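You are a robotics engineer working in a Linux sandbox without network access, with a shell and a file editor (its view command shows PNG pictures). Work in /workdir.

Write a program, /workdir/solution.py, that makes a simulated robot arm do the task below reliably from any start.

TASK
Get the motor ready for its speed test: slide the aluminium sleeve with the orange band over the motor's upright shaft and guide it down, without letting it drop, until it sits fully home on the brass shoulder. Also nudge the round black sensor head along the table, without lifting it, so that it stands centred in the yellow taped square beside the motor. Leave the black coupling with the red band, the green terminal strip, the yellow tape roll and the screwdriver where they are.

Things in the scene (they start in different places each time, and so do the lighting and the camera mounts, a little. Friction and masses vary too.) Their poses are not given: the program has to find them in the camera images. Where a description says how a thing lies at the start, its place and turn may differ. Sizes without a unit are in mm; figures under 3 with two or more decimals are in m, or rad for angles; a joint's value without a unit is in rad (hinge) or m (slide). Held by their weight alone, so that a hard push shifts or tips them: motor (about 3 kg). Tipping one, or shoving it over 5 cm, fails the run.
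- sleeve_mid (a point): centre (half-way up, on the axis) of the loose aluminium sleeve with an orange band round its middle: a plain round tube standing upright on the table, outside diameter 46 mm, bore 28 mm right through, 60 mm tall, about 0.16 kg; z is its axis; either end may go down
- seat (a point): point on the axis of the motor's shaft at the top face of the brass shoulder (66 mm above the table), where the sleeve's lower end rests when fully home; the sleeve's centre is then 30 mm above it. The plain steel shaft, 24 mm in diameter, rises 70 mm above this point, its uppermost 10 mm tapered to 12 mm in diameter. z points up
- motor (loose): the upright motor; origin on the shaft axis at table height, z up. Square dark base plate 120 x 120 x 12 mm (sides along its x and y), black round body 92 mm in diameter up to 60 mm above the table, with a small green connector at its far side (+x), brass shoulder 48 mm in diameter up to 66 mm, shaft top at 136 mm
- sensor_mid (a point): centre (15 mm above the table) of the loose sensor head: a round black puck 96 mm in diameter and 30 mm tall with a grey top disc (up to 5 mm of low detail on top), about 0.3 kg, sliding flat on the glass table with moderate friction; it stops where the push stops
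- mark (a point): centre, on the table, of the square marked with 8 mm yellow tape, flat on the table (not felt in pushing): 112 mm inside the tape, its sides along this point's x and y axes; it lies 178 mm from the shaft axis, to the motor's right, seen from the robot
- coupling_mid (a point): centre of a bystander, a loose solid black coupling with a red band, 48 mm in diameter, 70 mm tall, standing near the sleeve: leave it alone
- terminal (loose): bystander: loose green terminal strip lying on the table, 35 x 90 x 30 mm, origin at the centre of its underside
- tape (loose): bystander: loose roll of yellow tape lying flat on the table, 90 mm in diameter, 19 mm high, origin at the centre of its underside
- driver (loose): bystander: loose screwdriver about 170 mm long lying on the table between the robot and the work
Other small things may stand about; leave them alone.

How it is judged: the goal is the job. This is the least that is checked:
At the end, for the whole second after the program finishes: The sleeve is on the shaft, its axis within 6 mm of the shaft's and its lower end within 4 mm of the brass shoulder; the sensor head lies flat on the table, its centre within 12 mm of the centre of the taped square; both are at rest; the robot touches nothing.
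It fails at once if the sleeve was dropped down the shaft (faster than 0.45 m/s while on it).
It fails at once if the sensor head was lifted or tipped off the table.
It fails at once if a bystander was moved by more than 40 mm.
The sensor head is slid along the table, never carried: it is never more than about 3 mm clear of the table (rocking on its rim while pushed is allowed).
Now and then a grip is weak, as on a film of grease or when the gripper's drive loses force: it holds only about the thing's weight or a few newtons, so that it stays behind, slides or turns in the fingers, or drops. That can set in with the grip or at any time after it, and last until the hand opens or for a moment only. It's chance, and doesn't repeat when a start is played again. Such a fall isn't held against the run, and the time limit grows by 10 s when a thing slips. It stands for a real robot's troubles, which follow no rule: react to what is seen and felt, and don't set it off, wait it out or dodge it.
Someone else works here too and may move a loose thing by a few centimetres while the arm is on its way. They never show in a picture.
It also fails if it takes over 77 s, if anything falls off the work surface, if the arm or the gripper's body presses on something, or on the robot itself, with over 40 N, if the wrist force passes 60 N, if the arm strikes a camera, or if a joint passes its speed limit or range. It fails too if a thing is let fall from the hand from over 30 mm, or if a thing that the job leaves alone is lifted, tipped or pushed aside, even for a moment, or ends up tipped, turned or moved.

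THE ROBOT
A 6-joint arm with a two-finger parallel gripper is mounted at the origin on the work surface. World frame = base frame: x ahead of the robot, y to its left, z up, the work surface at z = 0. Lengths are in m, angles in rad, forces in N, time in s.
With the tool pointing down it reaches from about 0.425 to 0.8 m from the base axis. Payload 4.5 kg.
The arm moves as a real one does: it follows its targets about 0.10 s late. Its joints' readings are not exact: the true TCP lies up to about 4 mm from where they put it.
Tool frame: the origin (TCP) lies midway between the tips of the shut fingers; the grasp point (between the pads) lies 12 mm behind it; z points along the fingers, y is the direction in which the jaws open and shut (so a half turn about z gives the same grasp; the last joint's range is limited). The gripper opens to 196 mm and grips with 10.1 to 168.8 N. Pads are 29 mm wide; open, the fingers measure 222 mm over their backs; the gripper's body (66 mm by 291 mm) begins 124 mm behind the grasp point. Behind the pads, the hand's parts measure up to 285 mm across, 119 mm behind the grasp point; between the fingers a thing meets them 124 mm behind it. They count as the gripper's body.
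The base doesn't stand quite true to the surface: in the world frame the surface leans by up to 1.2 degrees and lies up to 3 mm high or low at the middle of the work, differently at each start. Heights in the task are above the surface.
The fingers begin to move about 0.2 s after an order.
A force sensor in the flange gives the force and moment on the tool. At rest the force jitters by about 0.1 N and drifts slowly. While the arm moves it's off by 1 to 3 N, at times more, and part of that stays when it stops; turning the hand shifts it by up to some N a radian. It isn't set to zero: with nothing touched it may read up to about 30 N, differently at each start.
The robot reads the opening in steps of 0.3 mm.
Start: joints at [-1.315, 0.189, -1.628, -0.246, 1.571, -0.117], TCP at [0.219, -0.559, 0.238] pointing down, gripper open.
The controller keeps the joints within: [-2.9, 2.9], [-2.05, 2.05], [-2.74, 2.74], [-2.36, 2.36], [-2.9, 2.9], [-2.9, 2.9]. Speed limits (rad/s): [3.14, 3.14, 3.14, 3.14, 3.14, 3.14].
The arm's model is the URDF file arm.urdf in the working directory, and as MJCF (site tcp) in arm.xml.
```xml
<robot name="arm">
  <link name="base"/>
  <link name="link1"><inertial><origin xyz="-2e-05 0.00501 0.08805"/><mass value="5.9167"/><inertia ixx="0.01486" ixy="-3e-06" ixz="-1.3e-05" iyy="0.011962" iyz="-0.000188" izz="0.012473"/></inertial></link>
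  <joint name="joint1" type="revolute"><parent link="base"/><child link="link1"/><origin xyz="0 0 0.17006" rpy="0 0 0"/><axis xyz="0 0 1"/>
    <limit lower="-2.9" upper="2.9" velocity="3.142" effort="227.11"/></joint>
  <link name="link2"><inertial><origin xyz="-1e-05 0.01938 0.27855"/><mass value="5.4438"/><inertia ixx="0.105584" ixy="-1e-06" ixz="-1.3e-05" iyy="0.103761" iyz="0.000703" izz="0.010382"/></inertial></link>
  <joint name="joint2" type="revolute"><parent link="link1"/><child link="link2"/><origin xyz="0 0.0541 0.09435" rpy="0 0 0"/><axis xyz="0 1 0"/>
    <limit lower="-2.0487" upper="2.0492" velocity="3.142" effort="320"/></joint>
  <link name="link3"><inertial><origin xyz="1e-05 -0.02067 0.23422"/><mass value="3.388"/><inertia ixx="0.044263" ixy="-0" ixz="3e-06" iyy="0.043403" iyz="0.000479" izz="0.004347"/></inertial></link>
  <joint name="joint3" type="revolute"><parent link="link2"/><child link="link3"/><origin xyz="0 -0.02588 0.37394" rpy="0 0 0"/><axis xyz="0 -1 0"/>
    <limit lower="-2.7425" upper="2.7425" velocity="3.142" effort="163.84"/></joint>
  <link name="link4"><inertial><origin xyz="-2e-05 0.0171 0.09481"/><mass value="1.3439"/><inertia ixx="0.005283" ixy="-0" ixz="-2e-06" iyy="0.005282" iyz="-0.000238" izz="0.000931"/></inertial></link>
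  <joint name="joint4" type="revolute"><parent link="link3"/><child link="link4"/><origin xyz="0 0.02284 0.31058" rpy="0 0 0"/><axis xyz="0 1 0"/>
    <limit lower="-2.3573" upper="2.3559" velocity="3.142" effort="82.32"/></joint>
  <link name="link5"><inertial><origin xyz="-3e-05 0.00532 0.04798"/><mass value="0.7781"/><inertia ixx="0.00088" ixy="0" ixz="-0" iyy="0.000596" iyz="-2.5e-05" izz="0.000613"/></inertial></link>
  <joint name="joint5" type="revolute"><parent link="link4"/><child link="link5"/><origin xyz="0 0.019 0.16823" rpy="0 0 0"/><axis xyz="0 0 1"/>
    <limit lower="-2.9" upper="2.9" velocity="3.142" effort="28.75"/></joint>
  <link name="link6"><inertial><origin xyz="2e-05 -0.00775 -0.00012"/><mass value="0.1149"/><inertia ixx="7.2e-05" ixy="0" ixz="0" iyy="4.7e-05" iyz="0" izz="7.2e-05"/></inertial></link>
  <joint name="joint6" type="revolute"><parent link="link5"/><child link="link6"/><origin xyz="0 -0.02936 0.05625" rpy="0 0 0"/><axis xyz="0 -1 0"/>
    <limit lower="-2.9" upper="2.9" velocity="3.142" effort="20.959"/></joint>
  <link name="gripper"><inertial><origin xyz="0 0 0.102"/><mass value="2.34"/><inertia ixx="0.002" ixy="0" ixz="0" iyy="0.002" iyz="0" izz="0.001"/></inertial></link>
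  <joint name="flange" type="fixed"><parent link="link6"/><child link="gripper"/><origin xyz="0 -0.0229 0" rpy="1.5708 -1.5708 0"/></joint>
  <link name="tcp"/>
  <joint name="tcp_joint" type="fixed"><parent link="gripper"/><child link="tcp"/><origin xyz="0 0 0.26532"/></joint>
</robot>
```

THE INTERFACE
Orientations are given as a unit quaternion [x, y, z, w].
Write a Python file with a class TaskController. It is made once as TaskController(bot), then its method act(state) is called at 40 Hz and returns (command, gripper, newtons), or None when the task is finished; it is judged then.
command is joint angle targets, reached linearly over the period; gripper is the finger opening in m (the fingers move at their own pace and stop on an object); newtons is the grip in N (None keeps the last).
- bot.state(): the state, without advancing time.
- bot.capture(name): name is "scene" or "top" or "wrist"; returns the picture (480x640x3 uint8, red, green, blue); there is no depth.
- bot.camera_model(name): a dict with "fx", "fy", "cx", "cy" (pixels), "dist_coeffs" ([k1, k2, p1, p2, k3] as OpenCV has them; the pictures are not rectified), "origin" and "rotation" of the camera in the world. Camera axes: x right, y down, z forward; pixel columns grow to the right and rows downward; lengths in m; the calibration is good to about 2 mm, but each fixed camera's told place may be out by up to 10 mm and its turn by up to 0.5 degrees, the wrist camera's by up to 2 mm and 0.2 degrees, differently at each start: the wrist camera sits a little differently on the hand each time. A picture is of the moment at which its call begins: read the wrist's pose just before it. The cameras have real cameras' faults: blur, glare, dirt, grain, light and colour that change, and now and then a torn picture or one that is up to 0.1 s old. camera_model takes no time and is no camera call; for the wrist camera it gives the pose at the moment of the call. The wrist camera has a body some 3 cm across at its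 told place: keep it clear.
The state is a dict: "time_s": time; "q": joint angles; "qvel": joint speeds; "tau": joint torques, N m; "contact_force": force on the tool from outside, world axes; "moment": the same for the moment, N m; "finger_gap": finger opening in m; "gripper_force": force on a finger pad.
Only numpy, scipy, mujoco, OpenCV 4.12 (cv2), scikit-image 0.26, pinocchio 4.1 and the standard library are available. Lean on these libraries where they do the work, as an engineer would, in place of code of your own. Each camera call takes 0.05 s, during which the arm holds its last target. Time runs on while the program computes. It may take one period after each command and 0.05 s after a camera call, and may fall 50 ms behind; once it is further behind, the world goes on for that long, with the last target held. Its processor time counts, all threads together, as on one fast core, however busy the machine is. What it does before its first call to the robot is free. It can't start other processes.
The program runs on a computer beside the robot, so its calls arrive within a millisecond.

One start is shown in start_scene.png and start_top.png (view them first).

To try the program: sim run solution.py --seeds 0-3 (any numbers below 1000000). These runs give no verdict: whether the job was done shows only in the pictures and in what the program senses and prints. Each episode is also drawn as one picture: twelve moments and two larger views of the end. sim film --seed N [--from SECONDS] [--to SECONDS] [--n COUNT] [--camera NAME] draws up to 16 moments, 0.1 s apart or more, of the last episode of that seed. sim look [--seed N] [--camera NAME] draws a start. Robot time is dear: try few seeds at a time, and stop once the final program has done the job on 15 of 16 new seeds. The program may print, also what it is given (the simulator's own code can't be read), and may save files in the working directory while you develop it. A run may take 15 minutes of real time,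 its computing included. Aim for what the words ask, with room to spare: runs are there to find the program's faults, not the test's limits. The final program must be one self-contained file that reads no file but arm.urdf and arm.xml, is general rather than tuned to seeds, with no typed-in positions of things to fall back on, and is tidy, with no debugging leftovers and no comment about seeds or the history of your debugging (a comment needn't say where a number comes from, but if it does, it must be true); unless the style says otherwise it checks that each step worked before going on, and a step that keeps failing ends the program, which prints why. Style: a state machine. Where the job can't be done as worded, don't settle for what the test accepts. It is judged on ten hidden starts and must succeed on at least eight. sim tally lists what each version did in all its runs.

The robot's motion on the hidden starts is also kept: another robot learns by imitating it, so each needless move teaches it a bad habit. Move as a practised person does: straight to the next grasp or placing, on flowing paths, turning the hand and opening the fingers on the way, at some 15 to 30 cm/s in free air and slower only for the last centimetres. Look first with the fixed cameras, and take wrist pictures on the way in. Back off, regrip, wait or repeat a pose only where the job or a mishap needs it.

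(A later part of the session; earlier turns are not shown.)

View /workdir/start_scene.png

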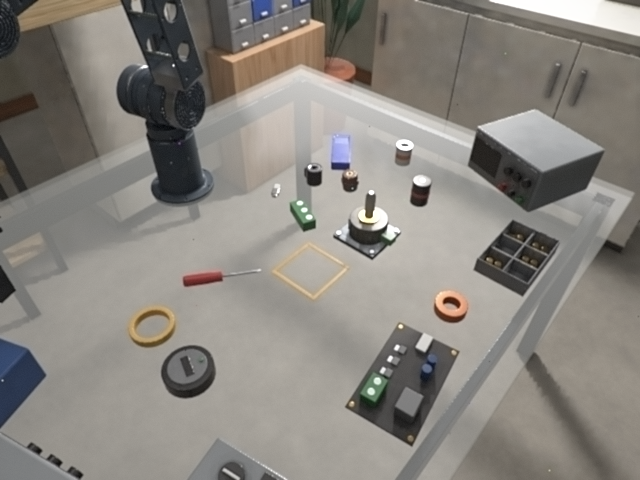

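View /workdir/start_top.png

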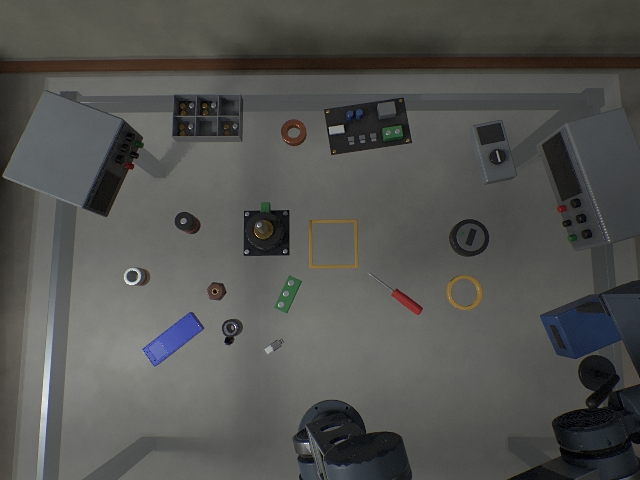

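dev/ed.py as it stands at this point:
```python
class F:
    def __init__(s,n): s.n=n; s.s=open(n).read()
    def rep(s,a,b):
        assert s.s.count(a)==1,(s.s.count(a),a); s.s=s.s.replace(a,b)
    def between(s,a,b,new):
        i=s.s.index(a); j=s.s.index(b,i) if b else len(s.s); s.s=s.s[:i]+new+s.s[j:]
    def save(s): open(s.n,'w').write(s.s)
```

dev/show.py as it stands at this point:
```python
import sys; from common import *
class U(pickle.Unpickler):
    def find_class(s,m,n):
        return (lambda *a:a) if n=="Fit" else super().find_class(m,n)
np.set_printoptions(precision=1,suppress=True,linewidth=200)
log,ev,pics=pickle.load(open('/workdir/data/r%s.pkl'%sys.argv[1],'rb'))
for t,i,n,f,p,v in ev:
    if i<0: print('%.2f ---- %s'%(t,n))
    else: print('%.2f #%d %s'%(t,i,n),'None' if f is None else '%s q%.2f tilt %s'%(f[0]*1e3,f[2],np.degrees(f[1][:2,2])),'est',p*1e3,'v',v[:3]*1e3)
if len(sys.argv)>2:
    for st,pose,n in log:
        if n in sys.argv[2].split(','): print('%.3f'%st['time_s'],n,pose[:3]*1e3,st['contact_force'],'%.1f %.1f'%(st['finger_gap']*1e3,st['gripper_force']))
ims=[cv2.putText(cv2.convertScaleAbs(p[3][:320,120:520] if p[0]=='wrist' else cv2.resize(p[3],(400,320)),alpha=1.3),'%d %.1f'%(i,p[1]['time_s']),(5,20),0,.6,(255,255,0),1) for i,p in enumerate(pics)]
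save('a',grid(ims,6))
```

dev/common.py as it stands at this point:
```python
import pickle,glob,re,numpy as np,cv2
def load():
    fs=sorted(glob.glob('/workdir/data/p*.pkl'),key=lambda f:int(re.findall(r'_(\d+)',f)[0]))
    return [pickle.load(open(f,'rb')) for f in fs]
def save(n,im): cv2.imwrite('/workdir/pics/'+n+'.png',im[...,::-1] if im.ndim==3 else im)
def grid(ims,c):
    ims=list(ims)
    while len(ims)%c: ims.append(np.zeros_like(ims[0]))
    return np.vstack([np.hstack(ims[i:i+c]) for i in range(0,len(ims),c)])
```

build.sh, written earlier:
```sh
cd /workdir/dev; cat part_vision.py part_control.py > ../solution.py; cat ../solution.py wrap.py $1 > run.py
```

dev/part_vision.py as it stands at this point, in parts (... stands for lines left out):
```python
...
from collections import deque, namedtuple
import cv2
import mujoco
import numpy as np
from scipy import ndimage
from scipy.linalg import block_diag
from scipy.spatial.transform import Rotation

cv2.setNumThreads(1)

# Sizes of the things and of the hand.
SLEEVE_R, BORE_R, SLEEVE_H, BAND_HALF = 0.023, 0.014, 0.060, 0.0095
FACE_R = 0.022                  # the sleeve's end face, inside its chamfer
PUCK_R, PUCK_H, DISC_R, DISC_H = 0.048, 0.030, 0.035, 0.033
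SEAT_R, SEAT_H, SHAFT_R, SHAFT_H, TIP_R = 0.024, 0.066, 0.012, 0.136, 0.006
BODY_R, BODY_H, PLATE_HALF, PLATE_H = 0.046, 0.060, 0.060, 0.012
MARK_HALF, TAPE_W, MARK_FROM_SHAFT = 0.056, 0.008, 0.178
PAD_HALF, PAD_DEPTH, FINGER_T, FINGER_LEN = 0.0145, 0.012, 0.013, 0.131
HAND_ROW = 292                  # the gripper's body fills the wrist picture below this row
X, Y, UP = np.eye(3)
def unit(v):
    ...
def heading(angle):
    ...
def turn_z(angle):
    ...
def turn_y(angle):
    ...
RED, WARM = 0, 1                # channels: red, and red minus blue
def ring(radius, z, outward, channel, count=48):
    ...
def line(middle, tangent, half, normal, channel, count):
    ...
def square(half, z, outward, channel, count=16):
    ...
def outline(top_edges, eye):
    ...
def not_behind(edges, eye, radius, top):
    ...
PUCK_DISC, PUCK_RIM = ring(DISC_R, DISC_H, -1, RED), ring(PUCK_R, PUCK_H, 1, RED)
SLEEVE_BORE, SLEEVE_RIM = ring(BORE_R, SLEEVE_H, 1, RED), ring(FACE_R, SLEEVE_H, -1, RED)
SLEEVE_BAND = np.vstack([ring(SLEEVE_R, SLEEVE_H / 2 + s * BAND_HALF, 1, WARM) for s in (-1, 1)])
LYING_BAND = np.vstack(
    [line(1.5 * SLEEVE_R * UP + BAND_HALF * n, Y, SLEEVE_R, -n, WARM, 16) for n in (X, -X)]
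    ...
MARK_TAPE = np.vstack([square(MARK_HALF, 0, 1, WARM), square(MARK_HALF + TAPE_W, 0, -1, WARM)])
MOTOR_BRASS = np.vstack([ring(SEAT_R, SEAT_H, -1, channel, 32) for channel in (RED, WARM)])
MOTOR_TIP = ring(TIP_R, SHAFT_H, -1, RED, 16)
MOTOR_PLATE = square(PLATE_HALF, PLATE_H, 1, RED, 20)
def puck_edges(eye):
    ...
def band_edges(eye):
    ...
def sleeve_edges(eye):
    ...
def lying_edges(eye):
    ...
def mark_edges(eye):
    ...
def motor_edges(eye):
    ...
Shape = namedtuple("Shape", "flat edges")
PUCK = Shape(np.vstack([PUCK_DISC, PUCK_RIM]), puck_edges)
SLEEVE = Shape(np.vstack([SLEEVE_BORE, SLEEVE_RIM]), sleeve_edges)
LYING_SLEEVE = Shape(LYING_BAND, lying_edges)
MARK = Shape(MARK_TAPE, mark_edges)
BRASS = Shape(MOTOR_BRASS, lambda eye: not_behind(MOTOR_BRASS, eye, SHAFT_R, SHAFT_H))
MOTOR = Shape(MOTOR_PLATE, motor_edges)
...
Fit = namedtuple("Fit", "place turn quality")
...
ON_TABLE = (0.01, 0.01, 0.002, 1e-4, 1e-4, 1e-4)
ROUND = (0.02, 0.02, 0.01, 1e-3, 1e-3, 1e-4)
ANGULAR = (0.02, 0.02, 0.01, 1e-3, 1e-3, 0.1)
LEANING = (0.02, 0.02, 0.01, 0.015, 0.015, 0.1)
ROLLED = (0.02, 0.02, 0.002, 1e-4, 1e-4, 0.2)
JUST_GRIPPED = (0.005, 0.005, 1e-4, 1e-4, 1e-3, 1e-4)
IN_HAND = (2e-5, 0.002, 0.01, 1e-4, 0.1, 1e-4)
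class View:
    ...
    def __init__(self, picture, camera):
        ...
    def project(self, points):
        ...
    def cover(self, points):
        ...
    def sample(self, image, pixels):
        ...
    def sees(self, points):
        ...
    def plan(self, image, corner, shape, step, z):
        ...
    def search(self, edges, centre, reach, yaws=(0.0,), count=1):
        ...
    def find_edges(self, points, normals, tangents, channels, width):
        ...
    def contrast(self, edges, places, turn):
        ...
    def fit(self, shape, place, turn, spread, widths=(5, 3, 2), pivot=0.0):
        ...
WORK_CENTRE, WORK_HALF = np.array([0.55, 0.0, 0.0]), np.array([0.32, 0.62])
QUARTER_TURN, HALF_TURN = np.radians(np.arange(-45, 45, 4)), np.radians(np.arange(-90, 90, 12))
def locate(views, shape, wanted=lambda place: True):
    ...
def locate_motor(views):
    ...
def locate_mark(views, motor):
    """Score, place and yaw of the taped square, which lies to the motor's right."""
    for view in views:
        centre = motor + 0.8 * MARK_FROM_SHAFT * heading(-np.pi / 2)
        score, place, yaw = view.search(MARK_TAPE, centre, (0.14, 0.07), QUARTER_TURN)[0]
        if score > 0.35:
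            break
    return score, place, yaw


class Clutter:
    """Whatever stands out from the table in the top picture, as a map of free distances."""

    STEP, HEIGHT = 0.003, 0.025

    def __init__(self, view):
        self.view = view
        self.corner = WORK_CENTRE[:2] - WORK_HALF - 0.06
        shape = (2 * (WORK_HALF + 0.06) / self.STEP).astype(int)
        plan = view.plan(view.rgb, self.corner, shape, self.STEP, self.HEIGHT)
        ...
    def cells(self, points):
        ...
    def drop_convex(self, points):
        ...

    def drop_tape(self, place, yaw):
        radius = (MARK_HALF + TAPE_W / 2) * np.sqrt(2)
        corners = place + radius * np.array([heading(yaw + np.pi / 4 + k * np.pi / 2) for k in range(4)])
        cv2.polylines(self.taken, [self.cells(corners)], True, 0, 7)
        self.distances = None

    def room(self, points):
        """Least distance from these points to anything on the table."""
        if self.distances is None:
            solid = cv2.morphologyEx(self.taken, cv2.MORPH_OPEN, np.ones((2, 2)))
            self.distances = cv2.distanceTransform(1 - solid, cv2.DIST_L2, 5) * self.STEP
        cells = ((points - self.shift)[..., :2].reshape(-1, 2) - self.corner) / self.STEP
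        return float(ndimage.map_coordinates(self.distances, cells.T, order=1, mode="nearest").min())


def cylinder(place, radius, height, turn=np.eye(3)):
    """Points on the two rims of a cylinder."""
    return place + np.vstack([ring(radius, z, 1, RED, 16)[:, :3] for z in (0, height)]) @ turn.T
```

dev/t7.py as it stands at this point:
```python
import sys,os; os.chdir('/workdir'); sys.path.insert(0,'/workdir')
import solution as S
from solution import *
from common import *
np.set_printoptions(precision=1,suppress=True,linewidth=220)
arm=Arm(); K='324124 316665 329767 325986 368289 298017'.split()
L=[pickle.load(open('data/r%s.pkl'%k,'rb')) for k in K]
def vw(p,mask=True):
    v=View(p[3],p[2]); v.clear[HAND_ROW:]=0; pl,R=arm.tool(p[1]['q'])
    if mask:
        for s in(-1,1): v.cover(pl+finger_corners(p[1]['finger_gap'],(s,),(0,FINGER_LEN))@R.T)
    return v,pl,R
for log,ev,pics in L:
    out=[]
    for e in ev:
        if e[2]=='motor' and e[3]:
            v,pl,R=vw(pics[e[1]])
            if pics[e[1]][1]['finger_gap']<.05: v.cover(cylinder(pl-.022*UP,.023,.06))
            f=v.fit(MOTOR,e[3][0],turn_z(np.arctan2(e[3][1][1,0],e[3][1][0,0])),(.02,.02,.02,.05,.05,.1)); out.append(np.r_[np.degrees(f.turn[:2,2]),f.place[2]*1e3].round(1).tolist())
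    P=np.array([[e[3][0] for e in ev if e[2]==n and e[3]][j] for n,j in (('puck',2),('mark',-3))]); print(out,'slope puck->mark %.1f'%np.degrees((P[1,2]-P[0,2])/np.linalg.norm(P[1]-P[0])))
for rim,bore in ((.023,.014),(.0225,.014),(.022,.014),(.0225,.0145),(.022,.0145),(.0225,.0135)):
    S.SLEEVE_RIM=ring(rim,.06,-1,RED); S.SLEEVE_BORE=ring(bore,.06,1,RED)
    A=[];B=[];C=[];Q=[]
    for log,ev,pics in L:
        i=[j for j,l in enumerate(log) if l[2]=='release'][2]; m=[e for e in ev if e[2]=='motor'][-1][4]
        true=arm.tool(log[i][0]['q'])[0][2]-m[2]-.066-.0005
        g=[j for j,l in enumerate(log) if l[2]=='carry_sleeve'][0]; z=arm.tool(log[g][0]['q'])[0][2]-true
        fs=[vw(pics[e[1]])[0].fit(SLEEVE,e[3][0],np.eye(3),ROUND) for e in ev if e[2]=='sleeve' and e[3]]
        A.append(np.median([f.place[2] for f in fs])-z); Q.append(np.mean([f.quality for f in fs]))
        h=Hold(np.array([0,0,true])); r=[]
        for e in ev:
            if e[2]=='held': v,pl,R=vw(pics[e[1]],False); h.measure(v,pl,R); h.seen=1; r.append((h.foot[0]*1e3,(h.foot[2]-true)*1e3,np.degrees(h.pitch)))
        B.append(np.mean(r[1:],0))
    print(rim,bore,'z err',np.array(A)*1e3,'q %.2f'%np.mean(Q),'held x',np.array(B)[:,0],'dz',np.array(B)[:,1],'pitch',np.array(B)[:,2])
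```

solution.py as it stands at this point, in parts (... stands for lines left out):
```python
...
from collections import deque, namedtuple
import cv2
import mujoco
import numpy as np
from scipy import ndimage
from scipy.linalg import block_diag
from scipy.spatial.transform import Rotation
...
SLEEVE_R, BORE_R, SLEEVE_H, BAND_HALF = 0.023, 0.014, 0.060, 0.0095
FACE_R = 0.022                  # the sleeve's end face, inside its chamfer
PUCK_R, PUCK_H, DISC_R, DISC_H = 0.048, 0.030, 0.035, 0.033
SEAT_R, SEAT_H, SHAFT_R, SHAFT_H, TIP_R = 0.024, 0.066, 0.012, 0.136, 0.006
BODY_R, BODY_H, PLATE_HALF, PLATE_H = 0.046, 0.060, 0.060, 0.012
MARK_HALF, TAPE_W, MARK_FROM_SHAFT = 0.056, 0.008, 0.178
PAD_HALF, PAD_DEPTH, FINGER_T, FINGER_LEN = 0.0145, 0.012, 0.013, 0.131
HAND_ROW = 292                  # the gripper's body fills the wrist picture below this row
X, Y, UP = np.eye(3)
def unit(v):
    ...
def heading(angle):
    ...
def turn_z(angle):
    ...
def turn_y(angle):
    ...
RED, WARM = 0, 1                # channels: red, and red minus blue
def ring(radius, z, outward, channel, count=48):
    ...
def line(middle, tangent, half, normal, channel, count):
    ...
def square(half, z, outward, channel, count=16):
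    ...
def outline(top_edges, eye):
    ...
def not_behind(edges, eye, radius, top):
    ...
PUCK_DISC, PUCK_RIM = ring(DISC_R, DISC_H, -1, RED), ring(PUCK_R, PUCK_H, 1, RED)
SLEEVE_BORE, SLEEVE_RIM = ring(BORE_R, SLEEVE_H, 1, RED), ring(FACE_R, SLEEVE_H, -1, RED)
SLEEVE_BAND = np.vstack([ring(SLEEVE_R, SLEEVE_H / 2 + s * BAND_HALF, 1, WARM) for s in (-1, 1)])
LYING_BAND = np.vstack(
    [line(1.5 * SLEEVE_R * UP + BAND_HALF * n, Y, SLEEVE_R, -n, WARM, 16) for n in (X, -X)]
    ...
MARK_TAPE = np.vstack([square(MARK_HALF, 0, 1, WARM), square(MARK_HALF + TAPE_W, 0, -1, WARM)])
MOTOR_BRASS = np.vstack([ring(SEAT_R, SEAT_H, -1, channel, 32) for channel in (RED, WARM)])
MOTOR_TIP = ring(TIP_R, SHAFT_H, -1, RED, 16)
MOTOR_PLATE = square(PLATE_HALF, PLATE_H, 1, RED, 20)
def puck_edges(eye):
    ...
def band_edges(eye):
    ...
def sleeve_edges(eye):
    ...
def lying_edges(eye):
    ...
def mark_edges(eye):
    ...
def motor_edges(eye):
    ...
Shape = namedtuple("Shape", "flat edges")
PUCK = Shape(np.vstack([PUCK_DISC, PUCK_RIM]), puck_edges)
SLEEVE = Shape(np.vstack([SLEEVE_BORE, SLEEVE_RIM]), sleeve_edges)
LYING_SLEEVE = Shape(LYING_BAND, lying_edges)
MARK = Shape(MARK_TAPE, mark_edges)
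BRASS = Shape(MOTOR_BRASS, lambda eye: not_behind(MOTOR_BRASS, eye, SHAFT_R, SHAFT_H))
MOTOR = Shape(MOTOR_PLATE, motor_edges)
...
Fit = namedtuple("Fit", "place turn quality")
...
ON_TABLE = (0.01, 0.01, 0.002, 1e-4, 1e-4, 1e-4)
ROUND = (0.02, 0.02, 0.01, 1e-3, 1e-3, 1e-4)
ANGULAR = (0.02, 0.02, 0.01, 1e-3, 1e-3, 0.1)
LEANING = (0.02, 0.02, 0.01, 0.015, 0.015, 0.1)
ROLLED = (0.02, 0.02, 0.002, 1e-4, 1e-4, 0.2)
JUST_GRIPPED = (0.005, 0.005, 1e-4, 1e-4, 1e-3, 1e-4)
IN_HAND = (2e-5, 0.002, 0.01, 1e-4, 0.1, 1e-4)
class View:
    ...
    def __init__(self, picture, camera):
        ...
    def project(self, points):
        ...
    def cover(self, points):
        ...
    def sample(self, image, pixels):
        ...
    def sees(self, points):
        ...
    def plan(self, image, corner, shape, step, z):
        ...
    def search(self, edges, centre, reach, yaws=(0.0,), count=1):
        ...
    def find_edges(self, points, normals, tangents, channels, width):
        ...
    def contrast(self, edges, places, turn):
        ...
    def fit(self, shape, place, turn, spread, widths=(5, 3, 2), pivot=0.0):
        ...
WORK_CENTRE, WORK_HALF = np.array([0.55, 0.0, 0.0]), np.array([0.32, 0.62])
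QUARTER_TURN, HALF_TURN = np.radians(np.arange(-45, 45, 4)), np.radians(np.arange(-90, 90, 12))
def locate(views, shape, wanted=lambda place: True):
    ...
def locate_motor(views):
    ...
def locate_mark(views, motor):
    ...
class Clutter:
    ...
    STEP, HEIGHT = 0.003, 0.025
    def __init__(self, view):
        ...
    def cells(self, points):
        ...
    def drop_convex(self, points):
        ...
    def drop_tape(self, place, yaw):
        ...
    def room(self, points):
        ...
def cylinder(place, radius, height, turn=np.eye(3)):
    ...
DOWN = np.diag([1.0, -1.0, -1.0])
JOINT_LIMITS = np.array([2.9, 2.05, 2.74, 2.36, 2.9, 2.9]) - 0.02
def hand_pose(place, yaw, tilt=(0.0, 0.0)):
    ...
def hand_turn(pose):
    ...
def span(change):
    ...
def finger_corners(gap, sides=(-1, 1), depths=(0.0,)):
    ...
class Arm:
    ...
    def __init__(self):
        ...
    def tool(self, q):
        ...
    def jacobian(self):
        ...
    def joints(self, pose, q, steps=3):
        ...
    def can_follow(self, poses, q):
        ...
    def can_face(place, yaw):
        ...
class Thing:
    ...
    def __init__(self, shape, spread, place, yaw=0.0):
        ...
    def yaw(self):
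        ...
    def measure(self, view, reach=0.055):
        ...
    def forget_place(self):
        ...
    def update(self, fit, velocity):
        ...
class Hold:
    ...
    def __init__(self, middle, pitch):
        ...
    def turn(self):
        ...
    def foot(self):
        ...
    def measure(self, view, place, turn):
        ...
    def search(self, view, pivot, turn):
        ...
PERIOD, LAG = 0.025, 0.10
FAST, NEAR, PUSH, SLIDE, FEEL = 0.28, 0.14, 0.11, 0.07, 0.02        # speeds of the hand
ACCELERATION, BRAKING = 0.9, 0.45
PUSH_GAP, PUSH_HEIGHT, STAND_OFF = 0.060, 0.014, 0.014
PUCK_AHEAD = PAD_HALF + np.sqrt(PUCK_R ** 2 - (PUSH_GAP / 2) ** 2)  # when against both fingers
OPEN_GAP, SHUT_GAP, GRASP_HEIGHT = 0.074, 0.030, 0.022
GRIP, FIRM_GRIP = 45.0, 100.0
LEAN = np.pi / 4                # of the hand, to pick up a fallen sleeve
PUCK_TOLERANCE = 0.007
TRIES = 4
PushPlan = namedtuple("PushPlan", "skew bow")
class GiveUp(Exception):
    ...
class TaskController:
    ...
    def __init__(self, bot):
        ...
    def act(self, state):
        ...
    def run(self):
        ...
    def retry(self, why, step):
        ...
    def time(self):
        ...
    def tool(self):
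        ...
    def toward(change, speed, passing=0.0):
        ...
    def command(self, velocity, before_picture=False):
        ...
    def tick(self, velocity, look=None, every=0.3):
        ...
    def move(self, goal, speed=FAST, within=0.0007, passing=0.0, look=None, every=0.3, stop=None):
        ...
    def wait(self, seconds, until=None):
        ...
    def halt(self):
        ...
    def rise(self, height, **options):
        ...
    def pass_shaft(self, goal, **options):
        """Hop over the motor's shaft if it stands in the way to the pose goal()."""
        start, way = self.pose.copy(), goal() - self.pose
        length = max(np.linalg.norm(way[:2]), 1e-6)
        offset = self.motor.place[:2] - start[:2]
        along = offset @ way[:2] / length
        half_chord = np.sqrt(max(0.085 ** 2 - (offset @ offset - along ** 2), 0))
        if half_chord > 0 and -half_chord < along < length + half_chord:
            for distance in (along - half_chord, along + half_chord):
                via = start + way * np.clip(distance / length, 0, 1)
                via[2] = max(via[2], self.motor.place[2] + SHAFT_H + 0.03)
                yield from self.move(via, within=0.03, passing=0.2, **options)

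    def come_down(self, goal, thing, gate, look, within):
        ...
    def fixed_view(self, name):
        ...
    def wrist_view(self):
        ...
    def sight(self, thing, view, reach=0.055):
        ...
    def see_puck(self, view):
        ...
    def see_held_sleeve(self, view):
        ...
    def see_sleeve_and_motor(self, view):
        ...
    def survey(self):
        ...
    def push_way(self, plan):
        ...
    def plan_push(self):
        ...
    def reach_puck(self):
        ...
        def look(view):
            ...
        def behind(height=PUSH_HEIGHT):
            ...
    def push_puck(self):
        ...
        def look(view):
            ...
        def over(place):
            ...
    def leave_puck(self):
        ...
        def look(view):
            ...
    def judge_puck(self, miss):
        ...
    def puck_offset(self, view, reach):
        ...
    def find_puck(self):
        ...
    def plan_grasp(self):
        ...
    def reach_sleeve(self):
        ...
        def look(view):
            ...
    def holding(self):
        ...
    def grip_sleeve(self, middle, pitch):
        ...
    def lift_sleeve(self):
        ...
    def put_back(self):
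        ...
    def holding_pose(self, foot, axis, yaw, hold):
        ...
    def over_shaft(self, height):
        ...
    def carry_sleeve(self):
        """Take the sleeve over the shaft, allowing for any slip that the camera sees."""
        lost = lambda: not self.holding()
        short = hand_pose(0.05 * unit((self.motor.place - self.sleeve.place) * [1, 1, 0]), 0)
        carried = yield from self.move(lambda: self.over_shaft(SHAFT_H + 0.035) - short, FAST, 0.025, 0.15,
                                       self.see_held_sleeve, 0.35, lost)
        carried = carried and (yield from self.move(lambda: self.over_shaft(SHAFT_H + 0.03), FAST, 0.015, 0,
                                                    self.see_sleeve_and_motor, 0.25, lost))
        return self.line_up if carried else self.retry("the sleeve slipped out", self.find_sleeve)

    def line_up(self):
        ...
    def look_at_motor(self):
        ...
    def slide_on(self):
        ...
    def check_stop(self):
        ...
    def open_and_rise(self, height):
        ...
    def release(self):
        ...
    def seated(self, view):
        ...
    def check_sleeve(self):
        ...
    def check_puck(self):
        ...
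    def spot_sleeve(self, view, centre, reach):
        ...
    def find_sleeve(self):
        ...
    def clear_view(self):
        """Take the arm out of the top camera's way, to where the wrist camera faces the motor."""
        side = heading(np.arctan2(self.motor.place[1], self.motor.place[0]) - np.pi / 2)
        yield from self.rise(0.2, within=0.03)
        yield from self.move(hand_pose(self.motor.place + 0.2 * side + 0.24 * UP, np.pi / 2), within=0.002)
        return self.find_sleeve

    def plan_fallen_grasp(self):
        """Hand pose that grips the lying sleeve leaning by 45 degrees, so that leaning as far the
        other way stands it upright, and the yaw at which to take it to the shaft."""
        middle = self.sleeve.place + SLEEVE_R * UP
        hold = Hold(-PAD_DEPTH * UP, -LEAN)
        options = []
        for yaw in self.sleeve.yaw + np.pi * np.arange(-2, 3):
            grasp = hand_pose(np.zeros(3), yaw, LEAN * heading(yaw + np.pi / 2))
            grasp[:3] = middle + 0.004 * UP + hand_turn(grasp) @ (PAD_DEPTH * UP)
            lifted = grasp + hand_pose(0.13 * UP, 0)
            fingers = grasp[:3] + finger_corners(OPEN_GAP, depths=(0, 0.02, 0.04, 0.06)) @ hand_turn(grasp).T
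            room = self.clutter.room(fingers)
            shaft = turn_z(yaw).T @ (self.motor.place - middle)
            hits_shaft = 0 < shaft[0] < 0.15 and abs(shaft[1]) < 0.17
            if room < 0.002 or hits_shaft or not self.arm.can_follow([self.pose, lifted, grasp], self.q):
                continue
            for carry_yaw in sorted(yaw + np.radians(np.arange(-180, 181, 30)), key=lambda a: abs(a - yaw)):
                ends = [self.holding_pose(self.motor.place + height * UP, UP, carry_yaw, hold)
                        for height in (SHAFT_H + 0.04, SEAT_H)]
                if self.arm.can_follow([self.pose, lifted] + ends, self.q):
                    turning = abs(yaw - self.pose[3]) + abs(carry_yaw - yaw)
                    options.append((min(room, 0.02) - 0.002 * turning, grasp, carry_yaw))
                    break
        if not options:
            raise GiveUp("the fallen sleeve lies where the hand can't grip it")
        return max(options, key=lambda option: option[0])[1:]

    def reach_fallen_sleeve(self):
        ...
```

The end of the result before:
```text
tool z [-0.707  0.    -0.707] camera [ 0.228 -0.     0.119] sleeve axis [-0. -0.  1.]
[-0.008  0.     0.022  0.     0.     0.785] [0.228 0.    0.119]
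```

```bash
cd /workdir/dev; python - <<'E'
from ed import F
c=F('part_control.py')
c.rep("yaw, LEAN * heading(yaw + np.pi / 2))","yaw, LEAN * heading(yaw - np.pi / 2))")
c.rep("0 < shaft[0] < 0.15","-0.15 < shaft[0] < 0")
c.save()
E
cat > inj.py <<'E'


_Logged = TaskController
class TaskController(_Logged):
    t0=None
    def act(s,st):
        r=super().act(st)
        if s.t0 is None and s.name==PHASE: s.t0=st['time_s']
        if r and s.t0 is not None and DELAY<=st['time_s']-s.t0<DELAY+DUR: r=(r[0],GAP,r[2])
        return r
E
(cat inj.py; echo "PHASE,DELAY,DUR,GAP='carry_sleeve',0.05,0.2,0.052") > i.py; sh build.sh i.py; cd ..; sim run dev/run.py --seeds 8-10
```

```text
seed 8: ran (14.54 s, 0.79 s of it while the program computed)
  peaks (forces smoothed over 0.04 s; joint_speed as a share of its limit): {'wrist_N': 5.3, 'joint_speed': 0.52}; upsets: ['sleeve was moved 16 mm at 7.9 s']
  printed:
    10.4 s: the sleeve slipped out; going to find_sleeve
    Giving up in reach_fallen_sleeve: the fallen sleeve lies where the hand can't grip it
    key 355935 reach_puck@0.0 push_puck@3.1 leave_puck@5.8 reach_sleeve@6.2 lift_sleeve@9.6 carry_sleeve@10.1 find_sleeve@10.4 reach_fallen_sleeve@11.2 wait@12.9 end@13.2
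seed 9: ran (14.58 s, 0.58 s of it while the program computed)
  peaks (forces smoothed over 0.04 s; joint_speed as a share of its limit): {'wrist_N': 6.08, 'joint_speed': 0.53}; upsets: ['sleeve was moved 22 mm at 8.2 s']
  printed:
    11.3 s: the sleeve slipped out; going to find_sleeve
    Giving up in reach_fallen_sleeve: the fallen sleeve lies where the hand can't grip it
    key 344978 reach_puck@0.0 push_puck@3.1 leave_puck@6.5 reach_sleeve@6.8 lift_sleeve@10.5 carry_sleeve@11.0 find_sleeve@11.3 reach_fallen_sleeve@11.9 wait@12.9 end@13.3
seed 10: ran (19.62 s, 0.57 s of it while the program computed)
  peaks (forces smoothed over 0.04 s; joint_speed as a share of its limit): {'wrist_N': 7.49, 'joint_speed': 0.55}
  printed:
    9.5 s: the sleeve slipped out; going to find_sleeve
    Done: the sleeve is home and the sensor head is in its square.
    key 369450 reach_puck@0.0 push_puck@3.0 leave_puck@4.4 reach_sleeve@4.7 lift_sleeve@8.7 carry_sleeve@9.2 find_sleeve@9.5 reach_sleeve@10.1 lift_sleeve@12.4 carry_sleeve@12.8 line_up@14.9 slide_on@15.4 release@17.1 check_sleeve@18.1 check_puck@18.2 end@18.3
seed 8 drawn, picture: /workdir/pics/film_28_8.png
seed 9 drawn, picture: /workdir/pics/film_28_9.png
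seed 10 drawn, picture: /workdir/pics/film_28_10.png
3 run
```

```bash
cd /workdir/dev; python show.py 355935 | tail -12; python - <<'E'
from common import *
o=[]
for k in ('355935','344978'):
    log,ev,pics=pickle.load(open('../data/r%s.pkl'%k,'rb'))
    t=[e[0] for e in ev if e[2]=='find_sleeve'][0]
    P=[p for p in pics if p[1]['time_s']>t]
    o+=[pics[0][3],P[0][3],P[-1][3]]
save('a',grid(o,3))
E
```

View /workdir/pics/a.png

```text
9.64 ---- lift_sleeve
9.89 #22 held [ 1.5 -0.1 22.8] q1.00 tilt [0. 0.] est [ 1.5 -0.1 22.8] v [  0.    0.  224.9]
10.12 ---- carry_sleeve
10.29 #23 held [ 1.5 -0.1 22.8] q1.00 tilt [0. 0.] est [ 1.5 -0.1 22.8] v [ -62.  -130.4  172.5]
10.44 ---- find_sleeve
11.22 ---- reach_fallen_sleeve
12.04 #26 sleeve [731.9 256.   -2.5] q0.66 tilt [-0. -0.] est [728.9 257.3  -2.1] v [167.5 -59.3 -16.4]
12.39 #27 sleeve [732.2 257.3  -2.5] q0.66 tilt [0. 0.] est [731.4 257.3  -2.4] v [ 63.8 -28.1  -6. ]
12.64 #28 sleeve [732.3 257.4  -2.7] q0.60 tilt [0. 0.] est [732.1 257.3  -2.6] v [19.3 -6.3 -1.9]
12.89 #29 sleeve [732.4 257.5  -2.9] q0.60 tilt [-0. -0.] est [732.3 257.4  -2.7] v [ 2.2 -0.3 -0.4]
12.89 ---- wait
13.24 ---- end
```

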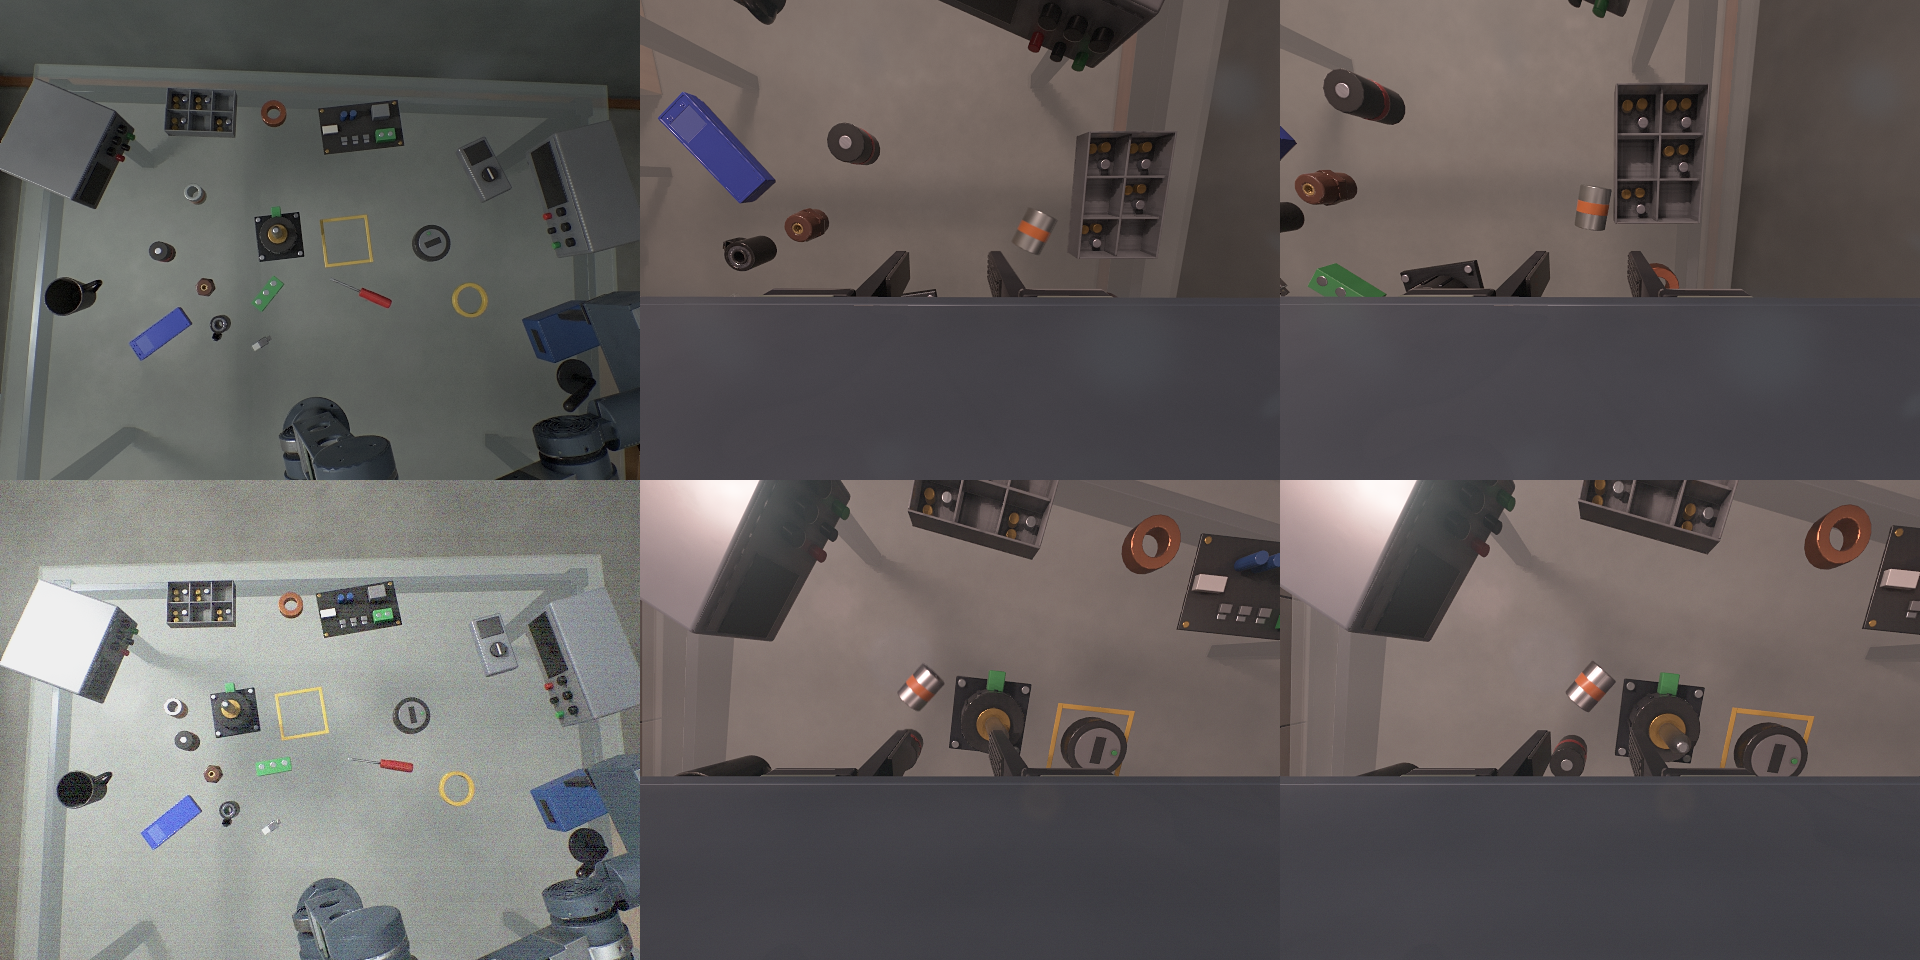

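```bash
cd /workdir/dev; python - <<'E'
from ed import F
v=F('part_vision.py')
v.rep("    STEP, HEIGHT = 0.003, 0.025\n","    STEP, HEIGHT, BULKY = 0.003, 0.025, 0.11\n")
v.between("    def room(self, points):","def cylinder(",'''    def room(self, points, bulky_only=False):
        """Least distance from these points to anything on the table, or to anything so bulky
        that it may be tall."""
        if self.distances is None:
            solid = cv2.morphologyEx(self.taken, cv2.MORPH_OPEN, np.ones((2, 2)))
            _, labels, boxes, _ = cv2.connectedComponentsWithStats(solid)
            bulky = solid & (boxes[:, 2:4].max(axis=1) * self.STEP > self.BULKY)[labels]
            self.distances = [cv2.distanceTransform(1 - mask, cv2.DIST_L2, 5) * self.STEP for mask in (solid, bulky)]
        cells = ((points - self.shift)[..., :2].reshape(-1, 2) - self.corner) / self.STEP
        return float(ndimage.map_coordinates(self.distances[bulky_only], cells.T, order=1, mode="nearest").min())


''')
v.save()
c=F('part_control.py')
c.rep("SHAFT_H + 0.03)\n                yield from self.move(via","SHAFT_H + 0.035)\n                yield from self.move(via")
c.between("    def plan_fallen_grasp(self):",None,'''    def plan_leaning_grasp(self, place, lying_yaw):
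        """The hand pose that grips a sleeve lying here with the hand leaning, so that leaning as
        far the other way stands it upright, and the yaw for the shaft; None if there's no room."""
        hold = Hold(-PAD_DEPTH * UP, -LEAN)
        under_body = np.array([[x, y, 0] for x in np.linspace(-0.15, -0.06, 4) for y in np.linspace(-0.15, 0.15, 16)])
        for yaw in sorted(lying_yaw + np.pi * np.arange(-2, 3), key=lambda a: abs(a - self.pose[3])):
            grasp = hand_pose(np.zeros(3), yaw, LEAN * heading(yaw - np.pi / 2))
            grasp[:3] = place + (SLEEVE_R + 0.004) * UP + hand_turn(grasp) @ (PAD_DEPTH * UP)
            lifted = grasp + hand_pose(0.15 * UP, 0)
            fingers = grasp[:3] + finger_corners(OPEN_GAP, depths=np.arange(0, 0.1, 0.02)) @ hand_turn(grasp).T
            if (self.clutter.room(fingers) < 0.005
                    or np.linalg.norm((fingers - self.puck.place)[:, :2], axis=1).min() < PUCK_R + 0.005
                    or self.clutter.room(place + under_body @ turn_z(yaw).T, bulky_only=True) < 0.012
                    or not self.arm.can_follow([self.pose, lifted, grasp], self.q)):
                continue
            for carry_yaw in yaw + np.radians([0, 45, -45, 90, -90, 135, -135]):
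                ends = [self.holding_pose(self.motor.place + height * UP, UP, carry_yaw, hold)
                        for height in (SHAFT_H + 0.04, SEAT_H)]
                if self.arm.can_follow([self.pose, lifted] + ends, self.q):
                    return grasp, carry_yaw
        return None

    def reach_fallen_sleeve(self):
        """Measure the lying sleeve from above, once it has stopped rolling."""
        self.gap, self.grip = OPEN_GAP, GRIP
        yaw = self.pose[3] if self.arm.can_face(self.sleeve.place, self.pose[3]) else 0.0
        above = lambda: hand_pose(self.sleeve.place - 0.02 * heading(yaw) + (SHAFT_H + 0.035) * UP, yaw)
        look = lambda view: self.sight(self.sleeve, view)
        yield from self.rise(above()[2], within=0.03)
        yield from self.move(above, within=0.06)
        yield from self.move(above, within=0.01, look=look)
        self.sleeve.steady_sightings, deadline = 0, self.time + 3.0
        while self.sleeve.steady_sightings < 2:
            if self.time > deadline:
                return self.retry("the fallen sleeve isn't seen from above", self.find_sleeve)
            yield from self.tick(self.toward(above() - self.pose, NEAR), look, 0.25)
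        self.leaning_grasp = self.plan_leaning_grasp(self.sleeve.place, self.sleeve.yaw)
        if self.leaning_grasp:
            return self.pick_fallen_sleeve
        return self.retry("the fallen sleeve has no room round it", self.move_fallen_sleeve)

    def lower_gently(self, goal, bump=7.0):
        """Come down on a pose from above; returns False if something stops the hand first."""
        yield from self.move(goal + hand_pose(0.015 * UP, 0), NEAR, 0.055, NEAR)
        zero = np.median(self.forces, axis=0)
        stopped = lambda: self.forces[-1][2] - zero[2] > bump
        arrived = yield from self.move(goal + hand_pose(0.008 * UP, 0), 0.6 * NEAR, 0.002, FEEL, stop=stopped)
        arrived = arrived and (yield from self.move(goal, 1.5 * FEEL, 0.001, stop=stopped))
        if not arrived:
            self.halt()
        return arrived

    def pick_fallen_sleeve(self):
        """Grip the lying sleeve with the hand leaning."""
        grasp, self.carry_yaw = self.leaning_grasp
        yield from self.move(grasp + hand_pose(0.15 * UP, 0), within=0.012)
        if not (yield from self.lower_gently(grasp)):
            return self.retry("the hand bumped on the way to the fallen sleeve", self.find_sleeve)
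        self.gap = SHUT_GAP
        return (yield from self.grip_sleeve(self.sleeve.place + SLEEVE_R * UP, -LEAN))

    def plan_move(self):
        """Hand poses to take the lying sleeve from above and to lay it on open table, the width
        gripped, and the sleeve's yaw there."""
        options = []
        for quarter in range(-4, 5):
            yaw, width = self.sleeve.yaw + quarter * np.pi / 2, (2 * SLEEVE_R, SLEEVE_H)[quarter % 2]
            if self.arm.can_face(self.sleeve.place, yaw):
                room = self.clutter.room(self.sleeve.place + finger_corners(width + 0.018) @ turn_z(yaw).T)
                options.append((min(room, 0.015) - 0.001 * abs(yaw - self.pose[3]), room, yaw, width))
        _, room, yaw, width = max(options)
        if room <= 0:
            raise GiveUp("the fallen sleeve lies where the fingers can't get round it")
        spots = [radius * heading(bearing) + self.sleeve.place[2] * UP
                 for radius in np.arange(0.48, 0.72, 0.03) for bearing in np.arange(-0.8, 0.9, 0.06)]
        for spot in sorted(spots, key=lambda spot: np.linalg.norm(spot - self.sleeve.place)):
            if self.clutter.room(spot) > 0.075 and np.linalg.norm(spot - self.puck.place) > PUCK_R + 0.075:
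                for turn in np.radians([0, 30, -30, 60, -60, 90]):
                    if self.arm.can_face(spot, yaw + turn) and self.plan_leaning_grasp(spot, self.sleeve.yaw + turn):
                        return (hand_pose(self.sleeve.place + 0.016 * UP, yaw),
                                hand_pose(spot + 0.016 * UP, yaw + turn), width, self.sleeve.yaw + turn)
        raise GiveUp("there is no open place to lay the fallen sleeve")

    def move_fallen_sleeve(self):
        """Take the lying sleeve with the fingers straight down and lay it where the hand can lean."""
        pick, lay, width, lying_yaw = self.plan_move()
        lift = hand_pose(0.155 * UP, 0)
        lost = lambda: abs(self.state["finger_gap"] - width) > 0.004
        self.gap = width + 0.018
        yield from self.move(pick + lift, within=0.008)
        if not (yield from self.lower_gently(pick)):
            return self.retry("the hand bumped on the way to the fallen sleeve", self.find_sleeve)
        self.gap = SHUT_GAP
        yield from self.wait(0.7, lambda: self.state["gripper_force"] > 0.7 * GRIP)
        moved = yield from self.move(pick + lift, FAST, 0.03, 0.1, stop=lost)
        moved = moved and (yield from self.move(lay + lift, FAST, 0.02, stop=lost))
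        if not moved:
            return self.retry("the sleeve slipped out", self.find_sleeve)
        yield from self.lower_gently(lay - hand_pose(0.008 * UP, 0), bump=5.0)
        self.gap = OPEN_GAP + 0.01
        yield from self.wait(0.7, lambda: self.state["finger_gap"] > width + 0.008)
        self.sleeve = Thing(LYING_SLEEVE, ROLLED, lay[:3] - 0.016 * UP, lying_yaw)
        return self.reach_fallen_sleeve
''')
c.save()
E
sh build.sh i.py; cat > t8.py <<'E'
import sys,os; os.chdir('/workdir'); sys.path.insert(0,'/workdir')
from solution import *
from common import *
def draw(v,im,S,f,r=60):
    e=S.edges(f.turn.T@(v.eye-f.place)); u=v.project(e[:,:3]@f.turn.T+f.place); c=u.mean(0); k=240/r
    o=cv2.warpAffine(cv2.convertScaleAbs(im,alpha=1.4),np.array([[k,0,240-k*c[0]],[0,k,240-k*c[1]]]),(480,480),flags=cv2.INTER_CUBIC)
    for p in (u-c)*k+240: cv2.circle(o,tuple(p.round().astype(int)),1,(0,255,255),-1)
    return o
o=[]
for k in sys.argv[1:]:
    log,ev,pics=pickle.load(open('data/r%s.pkl'%k,'rb'))
    for e in [e for e in ev if e[2]=='sleeve' and e[3]][-2:]:
        p=pics[e[1]]; v=View(p[3],p[2]); f=v.fit(LYING_SLEEVE,e[3][0],e[3][1],ROLLED); print(f.quality,e[3][2],v.fit(LYING_SLEEVE,e[3][0],e[3][1],ANGULAR)[::2]); o.append(draw(v,p[3],LYING_SLEEVE,f,30))
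save('a',grid(o,4))
E
python t8.py 355935 344978
```

View /workdir/pics/a.png

```text
0.6 0.6 (array([ 0.7321463 ,  0.25711105, -0.00754204]), np.float64(0.6333333333333333))
0.6 0.6 (array([ 0.73225052,  0.25712592, -0.00729986]), np.float64(0.6))
0.6 0.6 (array([ 0.54983492,  0.34585151, -0.0082536 ]), np.float64(0.6166666666666667))
0.6206896551724138 0.6206896551724138 (array([ 0.54763534,  0.34877237, -0.01037223]), np.float64(0.6206896551724138))
```

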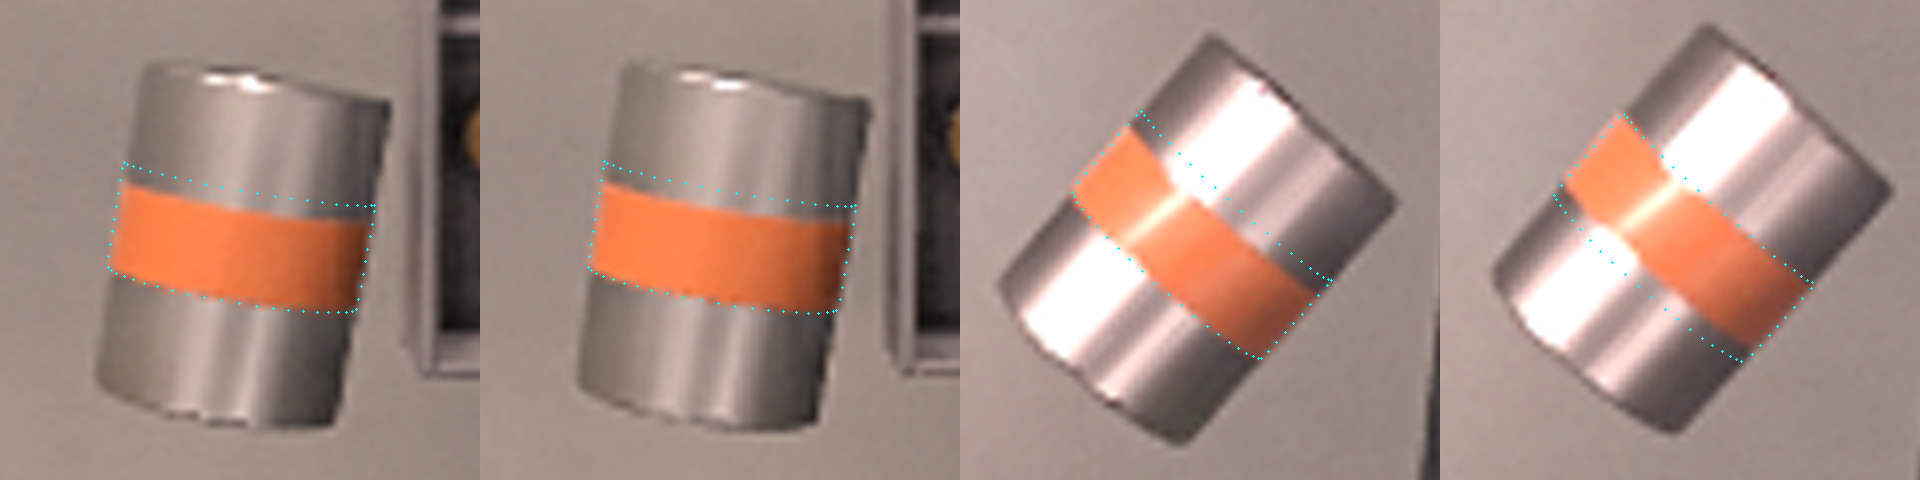

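```bash
cd /workdir/dev; sed -i 's/0.060, 0.0095/0.060, 0.008/' part_vision.py; sh build.sh i.py; python t8.py 355935 344978; sed -i 's/h=Hold(np.array(\[0,0,true\]))/h=Hold(np.array([0,0,true-.03]),0.)/; s/for rim,bore in .*/for rim,bore in ((.022,.014),(.0222,.014)):/' t7.py; python t7.py | tail -2; cd ..; sim run dev/run.py --seeds 8-9
```

```text
0.9833333333333333 0.6 (array([ 0.73198538,  0.25571278, -0.00818252]), np.float64(1.0))
0.9833333333333333 0.6 (array([ 0.73196352,  0.25567714, -0.00809928]), np.float64(0.9833333333333333))
0.9666666666666667 0.6 (array([ 0.54848599,  0.3465759 , -0.00798266]), np.float64(0.9666666666666667))
1.0 0.6206896551724138 (array([ 0.54919761,  0.34803885, -0.00886157]), np.float64(1.0))
0.022 0.014 z err [-3.   1.5 -1.  -0.8 -1.8  0.1] q 0.84 held x [1.8 1.7 1.3 2.8 3.1 1.9] dz [ 0.  0. -0.  0. -0.  0.] pitch [0. 0. 0. 0. 0. 0.]
0.0222 0.014 z err [-4.2 -0.3 -2.1 -2.4 -3.  -2.8] q 0.82 held x [1.7 1.7 1.4 2.8 3.  1.9] dz [ 0.  0. -0. -0. -0.  0.] pitch [0. 0. 0. 0. 0. 0.]
seed 8: ran (32.82 s, 0.57 s of it while the program computed)
  peaks (forces smoothed over 0.04 s; joint_speed as a share of its limit): {'wrist_N': 15.17, 'joint_speed': 0.83}; upsets: ['sleeve was moved 16 mm at 7.9 s']
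  printed:
    10.4 s: the sleeve slipped out; going to find_sleeve
    12.4 s: the fallen sleeve has no room round it; going to move_fallen_sleeve
    The fixed cameras can't see the sensor head now; it was centred after the push.
    Done: the sleeve is home and the sensor head is in its square.
    key 355935 reach_puck@0.0 push_puck@3.1 leave_puck@5.8 reach_sleeve@6.2 lift_sleeve@9.6 carry_sleeve@10.1 find_sleeve@10.4 reach_fallen_sleeve@11.0 move_fallen_sleeve@12.3 reach_fallen_sleeve@18.8 pick_fallen_sleeve@20.1 lift_sleeve@24.4 carry_sleeve@24.9 line_up@26.2 slide_on@28.8 release@30.2 check_sleeve@31.2 check_puck@31.3 end@31.5
seed 9: stopped at 38.03 s: joint 3 passed its speed limit (38.03 s, 1.72 s of it while the program computed)
  peaks (forces smoothed over 0.04 s; joint_speed as a share of its limit): {'wrist_N': 11.17, 'joint_speed': 1.11}; upsets: ['sleeve was moved 22 mm at 8.2 s']
  printed:
    11.3 s: the sleeve slipped out; going to find_sleeve
    13.3 s: the fallen sleeve has no room round it; going to move_fallen_sleeve
    24.0 s: the sleeve slipped while being lifted; going to put_back
    27.0 s: the sleeve can't be seen; going to clear_view
seed 8 drawn, picture: /workdir/pics/film_30_8.png
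seed 9 drawn, picture: /workdir/pics/film_30_9.png
2 run
```

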